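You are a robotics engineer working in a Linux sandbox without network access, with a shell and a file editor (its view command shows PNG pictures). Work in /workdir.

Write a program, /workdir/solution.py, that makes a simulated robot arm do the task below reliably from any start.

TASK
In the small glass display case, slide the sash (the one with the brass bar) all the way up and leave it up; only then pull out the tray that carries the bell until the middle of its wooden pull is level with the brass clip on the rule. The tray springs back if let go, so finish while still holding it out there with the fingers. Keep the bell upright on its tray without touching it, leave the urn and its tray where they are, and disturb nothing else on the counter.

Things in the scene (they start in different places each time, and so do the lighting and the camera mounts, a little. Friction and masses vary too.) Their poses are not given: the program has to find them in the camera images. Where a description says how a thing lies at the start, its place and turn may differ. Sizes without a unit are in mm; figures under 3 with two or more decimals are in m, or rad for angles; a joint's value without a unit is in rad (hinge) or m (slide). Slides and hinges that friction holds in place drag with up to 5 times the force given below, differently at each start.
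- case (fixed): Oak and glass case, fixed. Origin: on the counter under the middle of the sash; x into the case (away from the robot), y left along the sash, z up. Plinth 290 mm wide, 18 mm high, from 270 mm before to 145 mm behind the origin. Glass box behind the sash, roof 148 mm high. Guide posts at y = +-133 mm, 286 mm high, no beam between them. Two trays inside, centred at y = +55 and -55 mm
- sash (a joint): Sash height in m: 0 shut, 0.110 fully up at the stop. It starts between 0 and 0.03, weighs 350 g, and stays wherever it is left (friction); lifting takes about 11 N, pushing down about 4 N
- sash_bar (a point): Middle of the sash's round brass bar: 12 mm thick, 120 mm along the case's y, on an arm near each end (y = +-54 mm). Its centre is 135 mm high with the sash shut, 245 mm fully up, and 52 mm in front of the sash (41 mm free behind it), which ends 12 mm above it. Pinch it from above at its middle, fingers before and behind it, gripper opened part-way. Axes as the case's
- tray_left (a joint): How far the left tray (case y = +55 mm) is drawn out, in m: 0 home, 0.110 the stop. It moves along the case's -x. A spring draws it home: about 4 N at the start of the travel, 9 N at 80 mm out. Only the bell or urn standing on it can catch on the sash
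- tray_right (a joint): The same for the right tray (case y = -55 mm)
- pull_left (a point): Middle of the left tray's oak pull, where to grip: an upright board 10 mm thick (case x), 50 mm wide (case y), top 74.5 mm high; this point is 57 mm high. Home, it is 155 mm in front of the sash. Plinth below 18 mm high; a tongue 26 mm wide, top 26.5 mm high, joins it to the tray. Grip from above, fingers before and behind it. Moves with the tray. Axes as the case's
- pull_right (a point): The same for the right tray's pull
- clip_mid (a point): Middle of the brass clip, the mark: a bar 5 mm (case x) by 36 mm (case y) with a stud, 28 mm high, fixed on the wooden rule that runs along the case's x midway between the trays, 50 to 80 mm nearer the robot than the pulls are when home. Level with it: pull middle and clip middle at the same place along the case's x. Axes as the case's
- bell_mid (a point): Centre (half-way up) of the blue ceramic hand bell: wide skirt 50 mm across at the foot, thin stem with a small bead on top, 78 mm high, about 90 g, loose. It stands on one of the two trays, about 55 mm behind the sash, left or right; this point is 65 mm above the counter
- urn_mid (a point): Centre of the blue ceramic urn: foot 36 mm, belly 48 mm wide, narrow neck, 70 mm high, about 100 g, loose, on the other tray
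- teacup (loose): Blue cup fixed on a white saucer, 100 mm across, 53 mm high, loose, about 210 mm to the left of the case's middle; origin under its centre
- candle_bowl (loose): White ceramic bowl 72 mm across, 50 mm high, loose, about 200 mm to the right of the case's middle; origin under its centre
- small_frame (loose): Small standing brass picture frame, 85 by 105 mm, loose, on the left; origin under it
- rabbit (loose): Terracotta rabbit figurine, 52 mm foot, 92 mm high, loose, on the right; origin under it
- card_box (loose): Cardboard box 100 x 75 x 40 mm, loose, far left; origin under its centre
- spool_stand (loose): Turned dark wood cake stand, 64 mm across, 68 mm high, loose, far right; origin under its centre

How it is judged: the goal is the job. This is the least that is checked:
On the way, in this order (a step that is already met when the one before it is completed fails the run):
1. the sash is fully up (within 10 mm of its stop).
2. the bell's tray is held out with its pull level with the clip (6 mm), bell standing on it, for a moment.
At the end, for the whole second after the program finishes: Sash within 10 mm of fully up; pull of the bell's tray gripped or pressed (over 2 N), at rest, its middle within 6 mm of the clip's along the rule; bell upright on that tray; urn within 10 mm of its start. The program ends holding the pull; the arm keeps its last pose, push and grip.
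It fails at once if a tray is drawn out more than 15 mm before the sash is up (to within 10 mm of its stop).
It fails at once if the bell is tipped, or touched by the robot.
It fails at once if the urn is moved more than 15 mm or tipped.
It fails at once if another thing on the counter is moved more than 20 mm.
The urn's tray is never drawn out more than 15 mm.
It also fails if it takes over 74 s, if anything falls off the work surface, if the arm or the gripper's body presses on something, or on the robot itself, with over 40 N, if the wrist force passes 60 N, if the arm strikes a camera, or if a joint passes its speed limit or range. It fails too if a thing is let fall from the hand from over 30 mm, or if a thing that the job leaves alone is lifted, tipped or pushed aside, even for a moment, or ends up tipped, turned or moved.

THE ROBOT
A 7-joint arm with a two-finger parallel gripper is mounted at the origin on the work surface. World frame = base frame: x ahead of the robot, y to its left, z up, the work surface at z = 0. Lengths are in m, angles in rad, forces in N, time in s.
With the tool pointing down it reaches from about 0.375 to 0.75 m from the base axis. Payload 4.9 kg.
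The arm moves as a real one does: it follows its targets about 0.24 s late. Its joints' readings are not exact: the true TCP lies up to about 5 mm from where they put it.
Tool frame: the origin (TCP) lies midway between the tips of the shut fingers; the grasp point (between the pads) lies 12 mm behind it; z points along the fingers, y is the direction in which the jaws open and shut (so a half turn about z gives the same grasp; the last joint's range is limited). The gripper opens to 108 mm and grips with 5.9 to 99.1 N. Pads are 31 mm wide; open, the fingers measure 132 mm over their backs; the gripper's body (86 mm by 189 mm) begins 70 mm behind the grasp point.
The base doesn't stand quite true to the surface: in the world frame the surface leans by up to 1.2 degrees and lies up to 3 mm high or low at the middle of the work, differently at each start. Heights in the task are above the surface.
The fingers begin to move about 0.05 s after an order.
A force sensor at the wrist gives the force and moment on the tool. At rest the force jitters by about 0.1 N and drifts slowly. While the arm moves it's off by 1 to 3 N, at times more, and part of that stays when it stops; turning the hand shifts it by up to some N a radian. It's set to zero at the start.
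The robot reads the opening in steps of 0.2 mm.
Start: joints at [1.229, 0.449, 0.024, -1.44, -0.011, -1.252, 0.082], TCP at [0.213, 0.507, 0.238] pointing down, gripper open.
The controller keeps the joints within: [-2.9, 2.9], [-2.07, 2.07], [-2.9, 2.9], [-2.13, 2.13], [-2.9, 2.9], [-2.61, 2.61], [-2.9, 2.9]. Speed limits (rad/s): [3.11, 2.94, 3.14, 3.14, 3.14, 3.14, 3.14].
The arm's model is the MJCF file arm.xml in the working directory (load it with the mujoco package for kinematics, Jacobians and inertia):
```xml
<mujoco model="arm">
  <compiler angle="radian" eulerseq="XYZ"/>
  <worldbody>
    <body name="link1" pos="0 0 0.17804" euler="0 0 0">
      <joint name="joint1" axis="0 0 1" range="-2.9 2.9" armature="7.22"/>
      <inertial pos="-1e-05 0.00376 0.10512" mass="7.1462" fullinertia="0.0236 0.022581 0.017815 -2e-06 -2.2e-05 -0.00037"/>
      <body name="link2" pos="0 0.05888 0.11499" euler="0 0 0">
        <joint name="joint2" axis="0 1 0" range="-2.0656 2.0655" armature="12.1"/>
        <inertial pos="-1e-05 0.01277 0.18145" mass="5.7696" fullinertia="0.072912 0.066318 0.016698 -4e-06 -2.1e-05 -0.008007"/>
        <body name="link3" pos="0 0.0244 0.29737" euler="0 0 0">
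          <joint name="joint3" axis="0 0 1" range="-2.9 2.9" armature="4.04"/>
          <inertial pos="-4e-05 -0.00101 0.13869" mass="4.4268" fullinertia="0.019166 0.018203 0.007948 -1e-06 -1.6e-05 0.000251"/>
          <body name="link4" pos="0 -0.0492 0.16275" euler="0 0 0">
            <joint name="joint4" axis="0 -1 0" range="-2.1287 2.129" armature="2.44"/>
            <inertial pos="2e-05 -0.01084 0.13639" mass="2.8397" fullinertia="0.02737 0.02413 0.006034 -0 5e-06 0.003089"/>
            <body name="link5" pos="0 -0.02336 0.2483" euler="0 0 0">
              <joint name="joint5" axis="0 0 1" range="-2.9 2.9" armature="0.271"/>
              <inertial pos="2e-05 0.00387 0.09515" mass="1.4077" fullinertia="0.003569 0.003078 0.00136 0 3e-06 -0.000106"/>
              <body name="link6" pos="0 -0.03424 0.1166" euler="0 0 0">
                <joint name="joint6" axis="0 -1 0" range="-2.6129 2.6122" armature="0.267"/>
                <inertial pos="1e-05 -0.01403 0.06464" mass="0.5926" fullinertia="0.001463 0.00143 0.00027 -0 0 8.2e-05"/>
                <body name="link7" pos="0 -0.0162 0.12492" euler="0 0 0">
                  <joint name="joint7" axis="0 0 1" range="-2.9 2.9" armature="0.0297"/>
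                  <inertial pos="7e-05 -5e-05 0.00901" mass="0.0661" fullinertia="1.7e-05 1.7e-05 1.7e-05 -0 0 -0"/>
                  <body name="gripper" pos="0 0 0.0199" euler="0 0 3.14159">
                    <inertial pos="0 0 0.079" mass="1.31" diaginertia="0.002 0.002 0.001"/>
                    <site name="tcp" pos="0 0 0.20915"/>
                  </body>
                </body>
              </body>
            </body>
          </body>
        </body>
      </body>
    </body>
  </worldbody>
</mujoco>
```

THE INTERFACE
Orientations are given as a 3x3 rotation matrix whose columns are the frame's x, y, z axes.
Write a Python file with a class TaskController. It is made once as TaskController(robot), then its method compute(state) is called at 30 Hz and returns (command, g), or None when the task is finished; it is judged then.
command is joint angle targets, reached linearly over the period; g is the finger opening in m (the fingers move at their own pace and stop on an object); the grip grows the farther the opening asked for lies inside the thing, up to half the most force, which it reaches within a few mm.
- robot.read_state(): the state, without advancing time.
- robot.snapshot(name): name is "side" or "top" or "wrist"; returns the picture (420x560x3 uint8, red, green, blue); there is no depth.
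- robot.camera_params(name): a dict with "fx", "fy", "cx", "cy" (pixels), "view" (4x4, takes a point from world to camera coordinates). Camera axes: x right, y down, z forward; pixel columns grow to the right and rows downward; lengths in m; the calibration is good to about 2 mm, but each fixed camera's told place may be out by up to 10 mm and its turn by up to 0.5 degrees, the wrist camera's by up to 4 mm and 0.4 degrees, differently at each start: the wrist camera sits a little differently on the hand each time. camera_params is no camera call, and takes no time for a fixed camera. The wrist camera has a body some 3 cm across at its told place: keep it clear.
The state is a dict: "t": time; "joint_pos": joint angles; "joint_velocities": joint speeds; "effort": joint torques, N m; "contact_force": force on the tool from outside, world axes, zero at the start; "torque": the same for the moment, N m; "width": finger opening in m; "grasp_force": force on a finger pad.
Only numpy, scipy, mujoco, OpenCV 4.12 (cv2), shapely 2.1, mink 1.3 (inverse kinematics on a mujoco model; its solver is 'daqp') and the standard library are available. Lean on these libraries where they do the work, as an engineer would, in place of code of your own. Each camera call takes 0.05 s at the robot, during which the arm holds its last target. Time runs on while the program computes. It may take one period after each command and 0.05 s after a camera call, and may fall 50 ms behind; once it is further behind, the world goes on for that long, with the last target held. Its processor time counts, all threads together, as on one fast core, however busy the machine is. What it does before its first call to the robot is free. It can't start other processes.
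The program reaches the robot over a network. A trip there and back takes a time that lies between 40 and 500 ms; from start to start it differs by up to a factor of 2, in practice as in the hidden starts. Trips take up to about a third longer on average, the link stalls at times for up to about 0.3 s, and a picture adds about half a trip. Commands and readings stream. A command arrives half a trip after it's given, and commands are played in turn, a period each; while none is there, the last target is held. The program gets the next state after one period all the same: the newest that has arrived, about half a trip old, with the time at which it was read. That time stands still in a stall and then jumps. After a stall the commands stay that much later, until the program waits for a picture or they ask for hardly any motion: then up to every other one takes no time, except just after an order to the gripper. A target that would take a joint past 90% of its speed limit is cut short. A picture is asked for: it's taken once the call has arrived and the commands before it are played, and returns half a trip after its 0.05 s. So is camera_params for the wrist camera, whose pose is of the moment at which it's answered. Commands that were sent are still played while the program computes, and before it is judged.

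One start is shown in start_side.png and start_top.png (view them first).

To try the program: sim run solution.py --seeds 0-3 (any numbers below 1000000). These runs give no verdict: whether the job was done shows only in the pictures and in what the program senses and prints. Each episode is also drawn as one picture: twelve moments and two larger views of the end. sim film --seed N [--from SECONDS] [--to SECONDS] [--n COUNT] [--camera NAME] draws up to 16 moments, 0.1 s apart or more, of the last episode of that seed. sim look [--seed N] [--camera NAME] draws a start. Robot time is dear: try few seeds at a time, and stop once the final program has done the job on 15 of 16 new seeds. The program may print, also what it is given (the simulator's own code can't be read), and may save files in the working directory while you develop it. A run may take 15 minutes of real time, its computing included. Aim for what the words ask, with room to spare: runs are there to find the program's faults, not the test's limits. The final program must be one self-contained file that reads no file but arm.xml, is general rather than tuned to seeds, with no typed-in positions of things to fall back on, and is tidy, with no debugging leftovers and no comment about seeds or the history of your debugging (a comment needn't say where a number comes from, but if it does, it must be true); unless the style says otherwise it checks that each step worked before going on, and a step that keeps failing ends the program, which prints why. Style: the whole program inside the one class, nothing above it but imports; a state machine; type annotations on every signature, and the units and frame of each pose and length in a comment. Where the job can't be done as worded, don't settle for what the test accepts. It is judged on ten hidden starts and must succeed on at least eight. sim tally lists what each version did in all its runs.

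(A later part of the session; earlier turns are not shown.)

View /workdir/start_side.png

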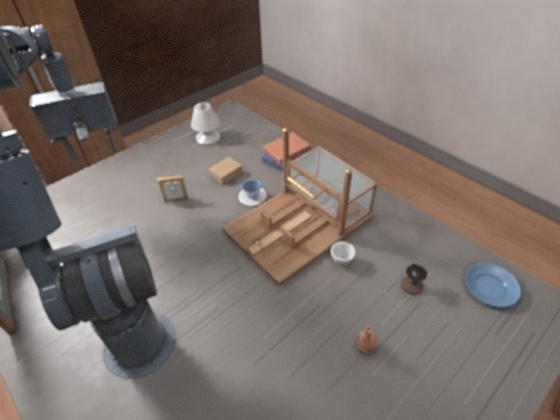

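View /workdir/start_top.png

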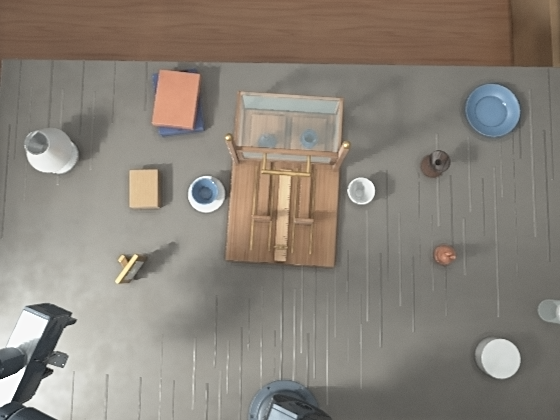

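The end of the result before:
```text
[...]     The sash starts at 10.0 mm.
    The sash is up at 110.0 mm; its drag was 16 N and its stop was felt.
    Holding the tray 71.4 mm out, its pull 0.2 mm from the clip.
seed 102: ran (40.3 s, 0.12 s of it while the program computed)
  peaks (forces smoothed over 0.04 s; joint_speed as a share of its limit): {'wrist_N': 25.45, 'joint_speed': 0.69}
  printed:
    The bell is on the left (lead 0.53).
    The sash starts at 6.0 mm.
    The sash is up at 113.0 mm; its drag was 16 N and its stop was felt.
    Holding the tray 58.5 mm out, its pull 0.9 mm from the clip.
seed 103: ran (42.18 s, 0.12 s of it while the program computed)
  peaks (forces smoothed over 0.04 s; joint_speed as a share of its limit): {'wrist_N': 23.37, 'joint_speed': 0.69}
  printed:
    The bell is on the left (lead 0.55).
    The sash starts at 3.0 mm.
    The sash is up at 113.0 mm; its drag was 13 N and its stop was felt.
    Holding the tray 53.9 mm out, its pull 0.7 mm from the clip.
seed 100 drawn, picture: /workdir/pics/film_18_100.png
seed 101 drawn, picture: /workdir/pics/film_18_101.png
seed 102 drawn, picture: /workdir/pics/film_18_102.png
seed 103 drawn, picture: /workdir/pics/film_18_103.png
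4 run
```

```bash
cd /workdir; sim film --seed 102 --from 29 --to 40.3 --n 8 --camera side; sim film --seed 100 --from 7 --to 45 --n 16 --camera wrist; md5sum solution.py
```

View /workdir/pics/film_18_102.png

```text
picture: /workdir/pics/part_0_102.png
picture: /workdir/pics/part_1_100.png
be939a7898988adb62a6a23e86dbe69e  solution.py
```

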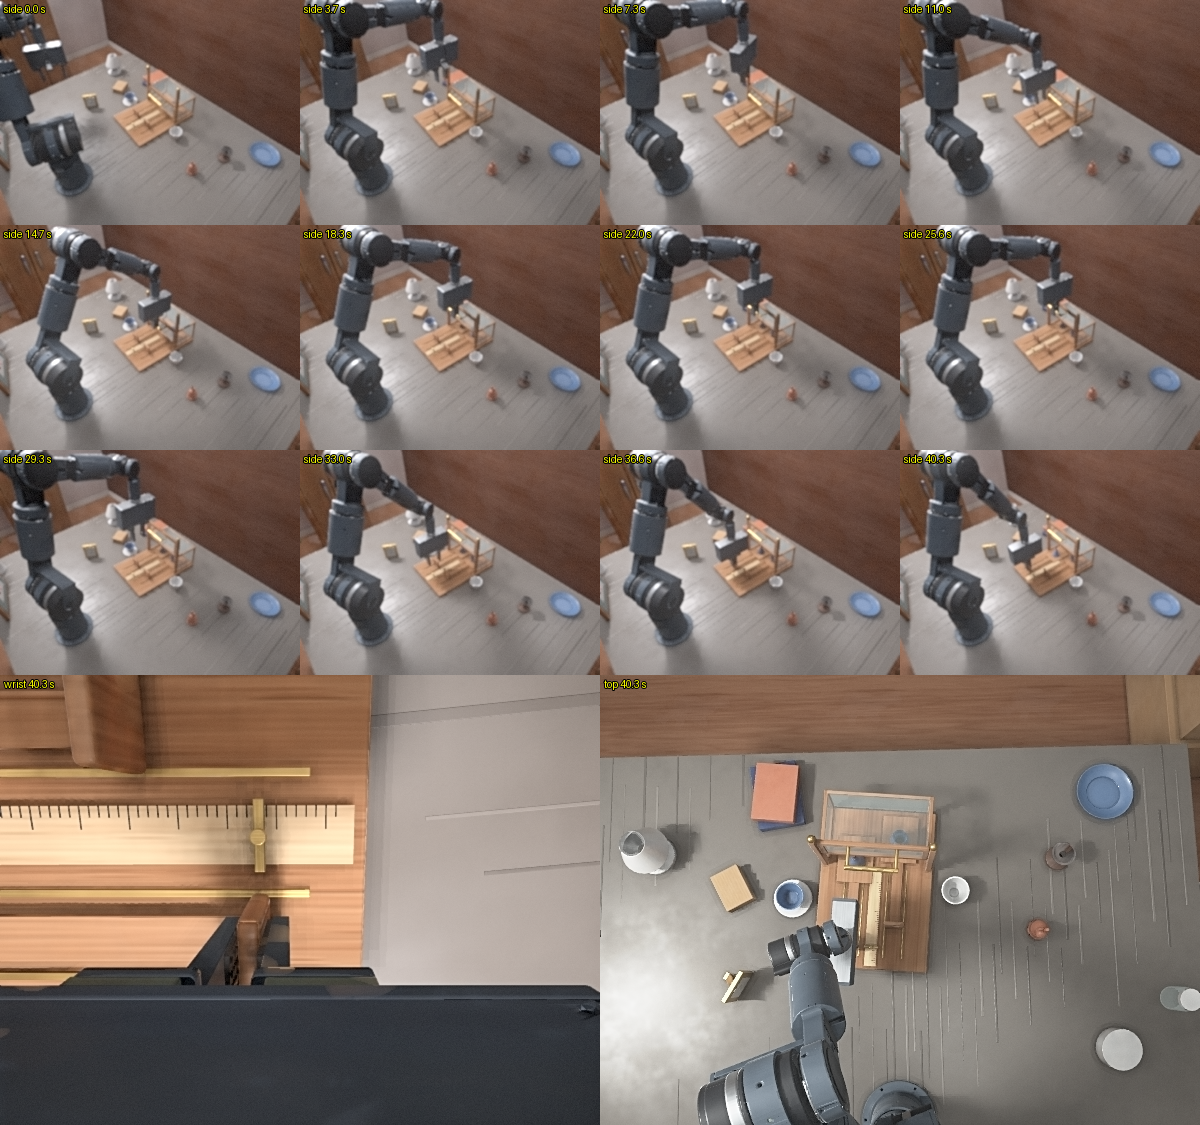

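```bash
cd /workdir; sim run solution.py --seeds 104-109 | grep -v drawn
```

View /workdir/pics/part_1_100.png

```text
seed 104: ran (44.79 s, 0.12 s of it while the program computed)
  peaks (forces smoothed over 0.04 s; joint_speed as a share of its limit): {'wrist_N': 25.88, 'joint_speed': 0.69}
  printed:
    The bell is on the right (lead 1.22).
    The sash starts at 9.0 mm.
    The sash is up at 111.0 mm; its drag was 16 N and its stop was felt.
    Holding the tray 69.2 mm out, its pull 0.2 mm from the clip.
seed 105: ran (41.63 s, 0.12 s of it while the program computed)
  peaks (forces smoothed over 0.04 s; joint_speed as a share of its limit): {'wrist_N': 24.99, 'joint_speed': 0.69}
  printed:
    The bell is on the left (lead 0.65).
    The sash starts at 16.5 mm.
    The sash is up at 111.5 mm; its drag was 16 N and its stop was felt.
    Holding the tray 67.5 mm out, its pull 0.7 mm from the clip.
seed 106: ran (39.14 s, 0.12 s of it while the program computed)
  peaks (forces smoothed over 0.04 s; joint_speed as a share of its limit): {'wrist_N': 20.63, 'joint_speed': 0.69}
  printed:
    The bell is on the right (lead 0.77).
    The sash starts at 11.5 mm.
    The sash is up at 110.0 mm; its drag was 12 N and its stop was felt.
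    Holding the tray 51.9 mm out, its pull 0.1 mm from the clip.
seed 107: ran (46.24 s, 0.13 s of it while the program computed)
  peaks (forces smoothed over 0.04 s; joint_speed as a share of its limit): {'wrist_N': 24.35, 'joint_speed': 0.7}
  printed:
    The bell is on the right (lead 1.24).
    The sash starts at 11.5 mm.
    The sash is up at 113.0 mm; its drag was 16 N and its stop was felt.
    Holding the tray 64.6 mm out, its pull 0.2 mm from the clip.
seed 108: ran (39.87 s, 0.12 s of it while the program computed)
  peaks (forces smoothed over 0.04 s; joint_speed as a share of its limit): {'wrist_N': 25.15, 'joint_speed': 0.69}
  printed:
    The bell is on the left (lead 0.68).
    The sash starts at 4.5 mm.
    The sash is up at 107.5 mm; its drag was 14 N and its stop was felt.
    Holding the tray 73.4 mm out, its pull 0.0 mm from the clip.
seed 109: ran (42.4 s, 0.12 s of it while the program computed)
  peaks (forces smoothed over 0.04 s; joint_speed as a share of its limit): {'wrist_N': 28.15, 'joint_speed': 0.69}
  printed:
    The bell is on the right (lead 0.81).
    The sash starts at 5.5 mm.
    The sash is up at 111.5 mm; its drag was 16 N and its stop was felt.
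    Holding the tray 62.5 mm out, its pull 0.7 mm from the clip.
6 run
```

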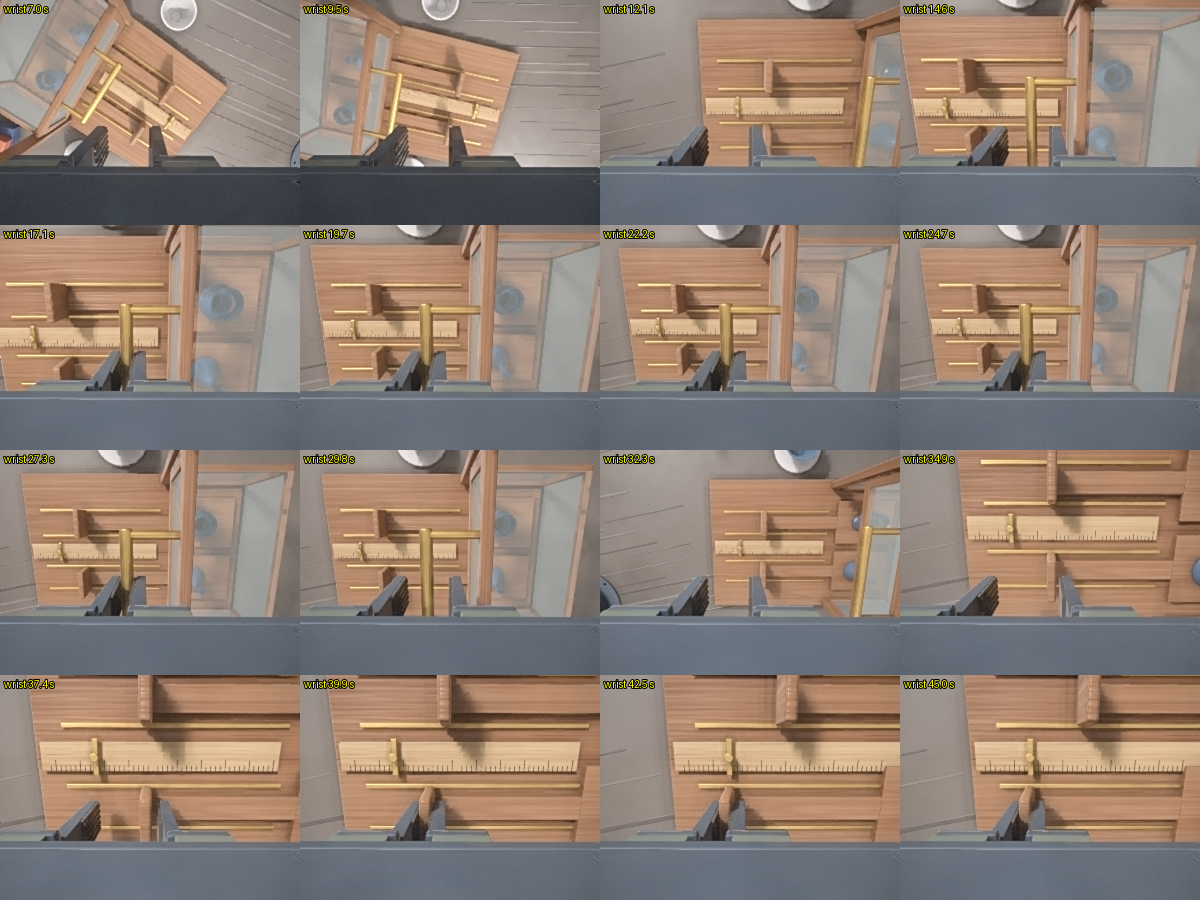

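```bash
cd /workdir; sim run solution.py --seeds 110-115 | grep -v drawn
for s in $(seq 100 115); do sim film --seed $s --from 17 --to 17.1 --n 1 --camera wrist; done > parts.txt; tail -2 parts.txt
python - <<'E'
import cv2,numpy as np,glob
P=[l.split()[-1] for l in open('parts.txt')]
print(cv2.imread(P[0]).shape)
for half in (0,1):
    t=[]
    for s,p in list(zip(range(100,116),P))[half*8:half*8+8]:
        f=cv2.imread(glob.glob(f'pics/film_*_{s}.png')[0]); a=cv2.imread(p)
        if a.shape[1]==1200 and a.shape[0]<300: a=a[:,:300]
        a=cv2.resize(a[:int(a.shape[0]*.75)],(533,300))
        w=cv2.resize(f[775:985,190:330],(200,300)); tp=cv2.resize(f[765:965,790:990],(300,300),interpolation=cv2.INTER_CUBIC)
        i=np.hstack([a,w,tp]); cv2.putText(i,str(s),(5,290),0,.9,(0,255,255),2); t.append(i)
    cv2.imwrite(f'm{half}.png',np.vstack([np.hstack(t[k:k+2]) for k in range(0,8,2)]))
E
```

View /workdir/m0.png

View /workdir/m1.png

```text
seed 110: ran (43.99 s, 0.13 s of it while the program computed)
  peaks (forces smoothed over 0.04 s; joint_speed as a share of its limit): {'wrist_N': 25.89, 'joint_speed': 0.7}
  printed:
    The bell is on the right (lead 1.44).
    The sash starts at 22.5 mm.
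    The sash is up at 110.5 mm; its drag was 16 N and its stop was felt.
    Holding the tray 71.9 mm out, its pull 0.9 mm from the clip.
seed 111: ran (44.18 s, 0.12 s of it while the program computed)
  peaks (forces smoothed over 0.04 s; joint_speed as a share of its limit): {'wrist_N': 25.14, 'joint_speed': 0.7}
  printed:
    The bell is on the right (lead 1.10).
    The sash starts at 21.0 mm.
    The sash is up at 113.0 mm; its drag was 15 N and its stop was felt.
    Holding the tray 56.1 mm out, its pull 0.9 mm from the clip.
seed 112: ran (38.84 s, 0.12 s of it while the program computed)
  peaks (forces smoothed over 0.04 s; joint_speed as a share of its limit): {'wrist_N': 25.61, 'joint_speed': 0.69}
  printed:
    The bell is on the left (lead 0.53).
    The sash starts at 26.0 mm.
    The sash is up at 111.5 mm; its drag was 16 N and its stop was felt.
    Holding the tray 77.6 mm out, its pull 0.2 mm from the clip.
seed 113: ran (38.34 s, 0.12 s of it while the program computed)
  peaks (forces smoothed over 0.04 s; joint_speed as a share of its limit): {'wrist_N': 25.72, 'joint_speed': 0.69}
  printed:
    The bell is on the left (lead 1.06).
    The sash starts at 24.5 mm.
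    The sash is up at 111.0 mm; its drag was 16 N and its stop was felt.
    Holding the tray 66.1 mm out, its pull 0.1 mm from the clip.
seed 114: ran (38.54 s, 0.12 s of it while the program computed)
  peaks (forces smoothed over 0.04 s; joint_speed as a share of its limit): {'wrist_N': 24.68, 'joint_speed': 0.69}
  printed:
    The bell is on the left (lead 0.66).
    The sash starts at 3.0 mm.
    The sash is up at 111.0 mm; its drag was 15 N and its stop was felt.
    Holding the tray 62.0 mm out, its pull 0.4 mm from the clip.
seed 115: ran (46.19 s, 0.12 s of it while the program computed)
  peaks (forces smoothed over 0.04 s; joint_speed as a share of its limit): {'wrist_N': 24.34, 'joint_speed': 0.69}
  printed:
    The bell is on the right (lead 1.03).
    The sash starts at 28.5 mm.
    The sash is up at 112.5 mm; its drag was 16 N and its stop was felt.
    Holding the tray 80.8 mm out, its pull 0.0 mm from the clip.
6 run
picture: /workdir/pics/part_16_114.png
picture: /workdir/pics/part_17_115.png
(450, 1200, 3)
```

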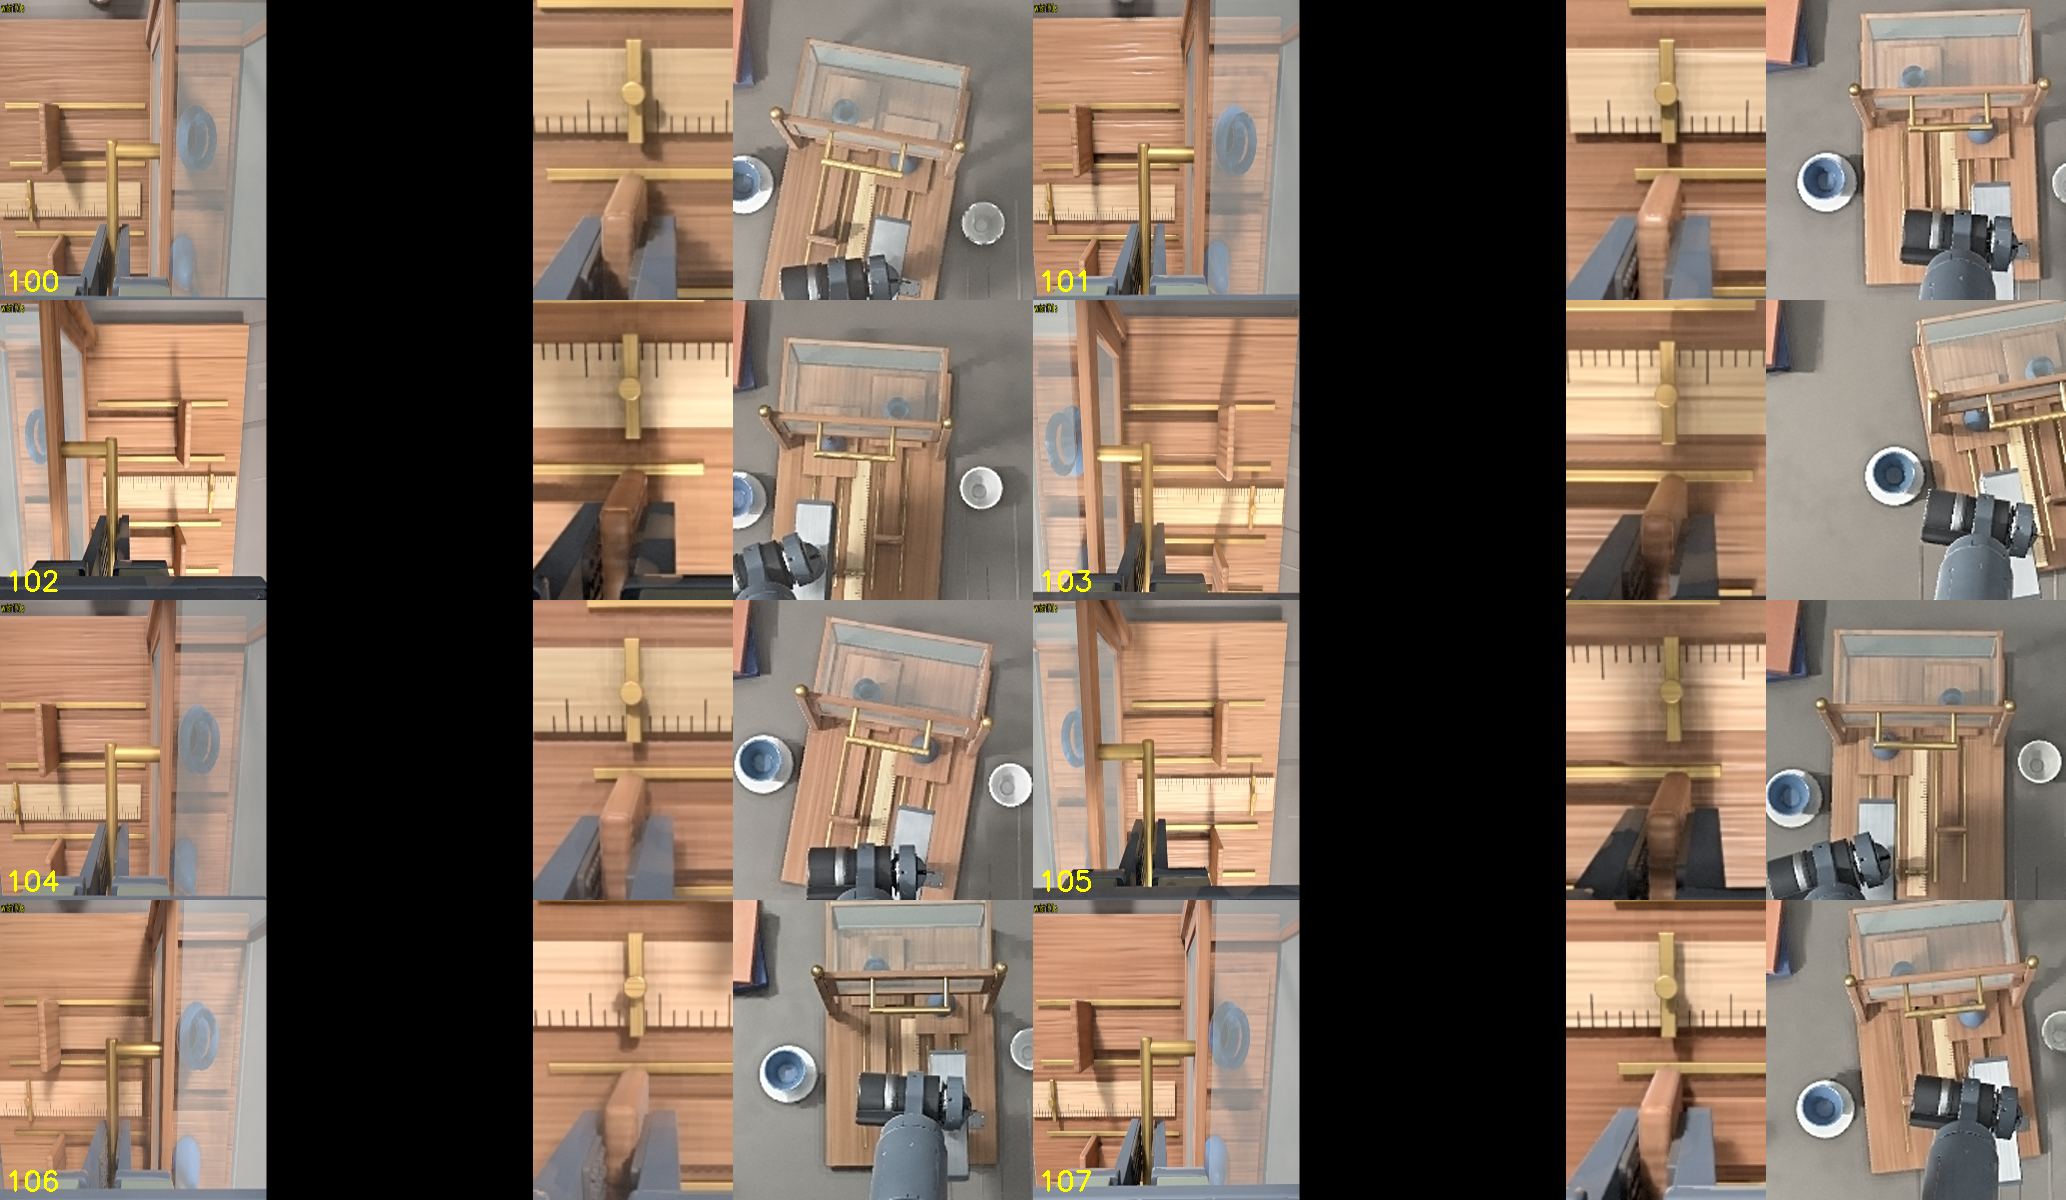

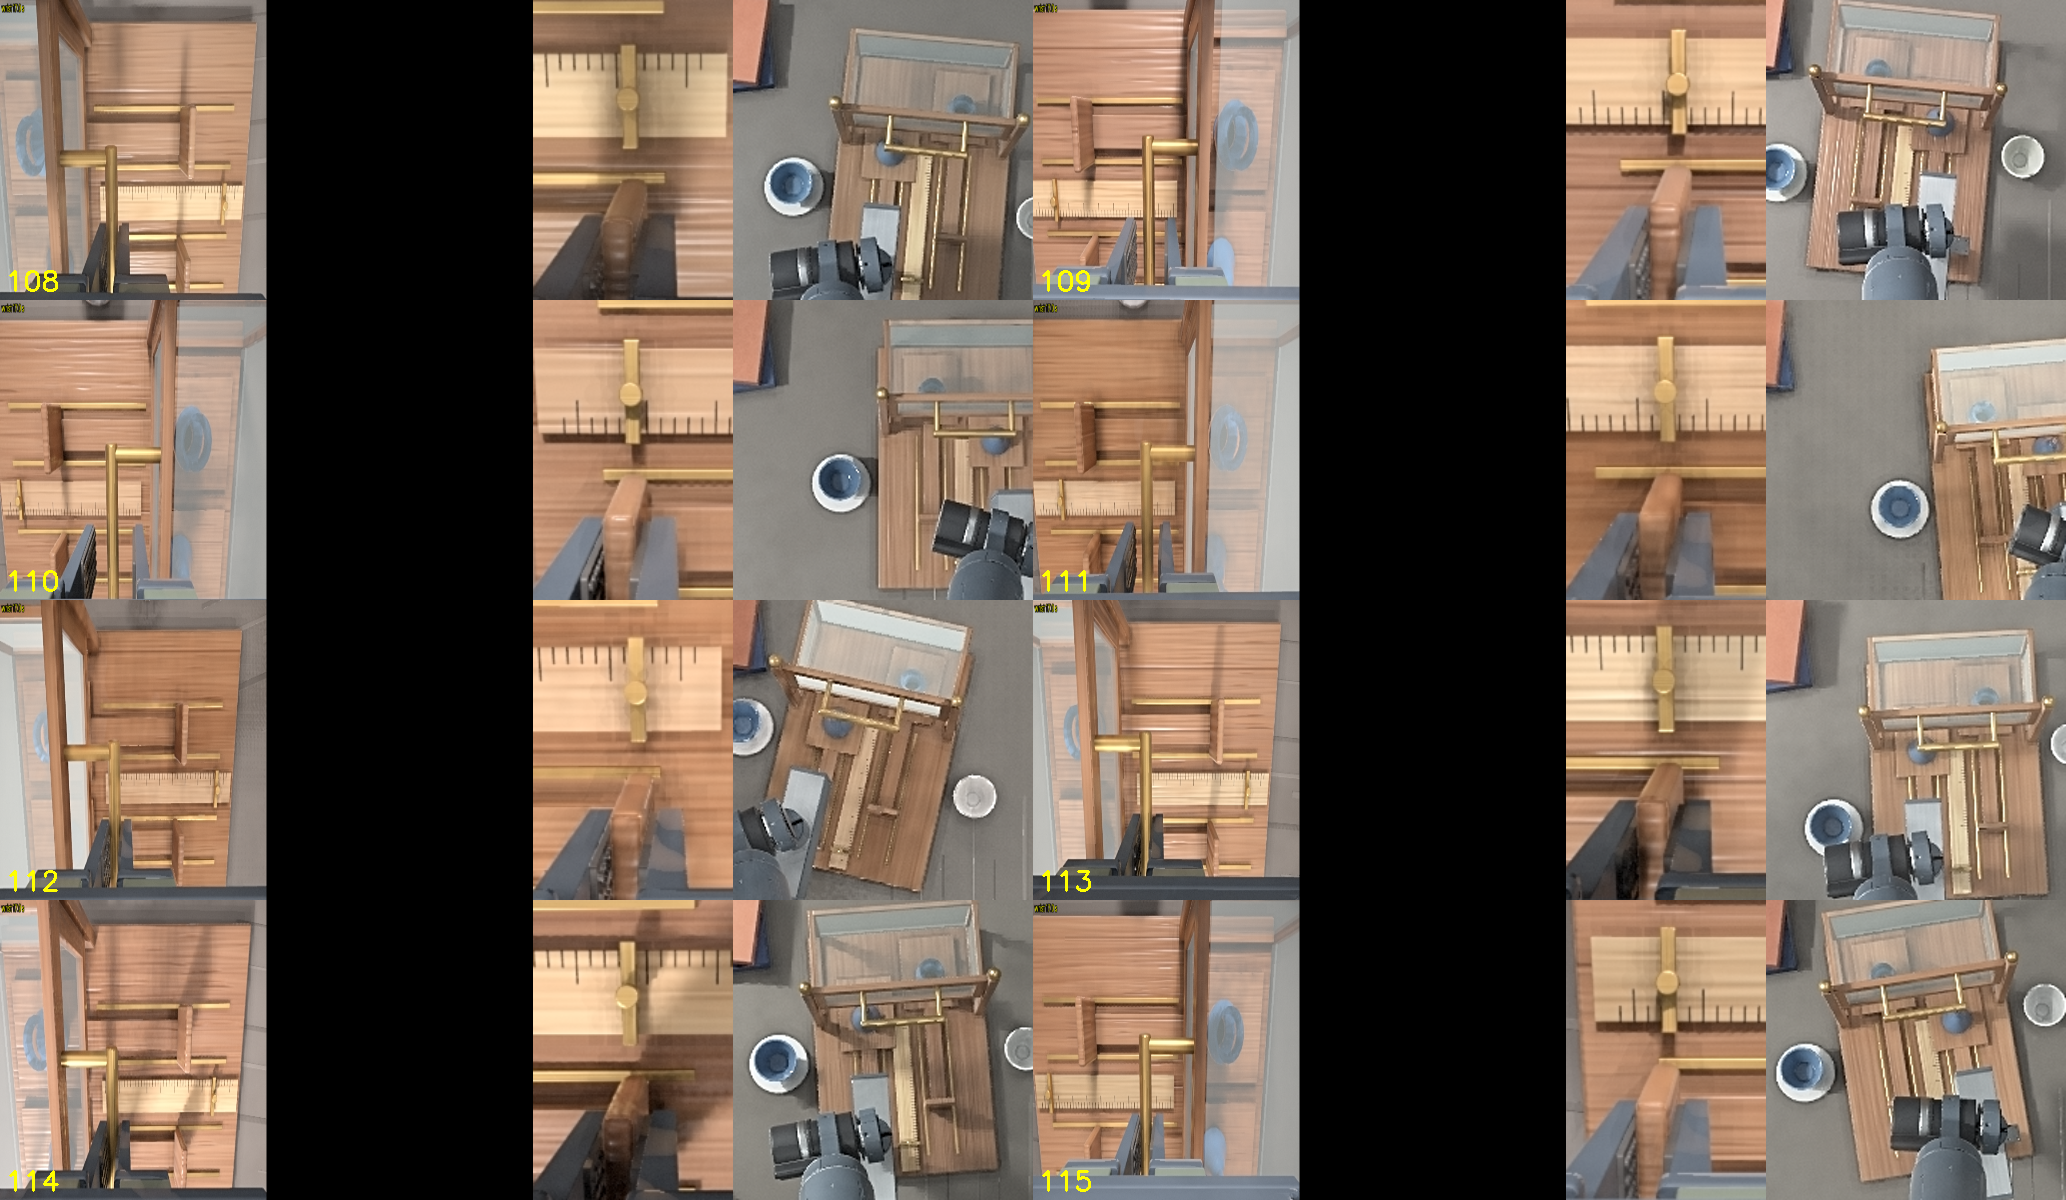

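```bash
cd /workdir; rm -rf d old __pycache__ base.py probe.py dev.py vis.py t1.py t2.py off?.py chk.py mont.py plot.py wrap.txt parts.txt m.png m0.png m1.png z.png; md5sum solution.py; ls; sim tally
```

```text
be939a7898988adb62a6a23e86dbe69e  solution.py
arm.xml
pics
solution.py
start_side.png
start_top.png
version 1, probe.py: 2 runs, on seeds 0-1; peak wrist force 0 N, highest fall 0 mm, largest shift of a thing to be left alone 0 mm
version 2, base.py: 2 runs, on seeds 0-1; peak wrist force 1 N, highest fall 0 mm, largest shift of a thing to be left alone 0 mm
version 3, dev.py: 2 runs, on seeds 0-1; peak wrist force 23 N, highest fall 0 mm, largest shift of a thing to be left alone 0 mm
version 4, dev.py: 4 runs, on seeds 2-5; peak wrist force 60 N, highest fall 0 mm, largest shift of a thing to be left alone 0 mm
version 5, dev.py: 4 runs, on seeds 3,6-8; peak wrist force 30 N, highest fall 0 mm, largest shift of a thing to be left alone 0 mm
version 6, solution.py as it stands: 16 runs, on seeds 100-115; peak wrist force 28 N, highest fall 0 mm, largest shift of a thing to be left alone 0 mm
```

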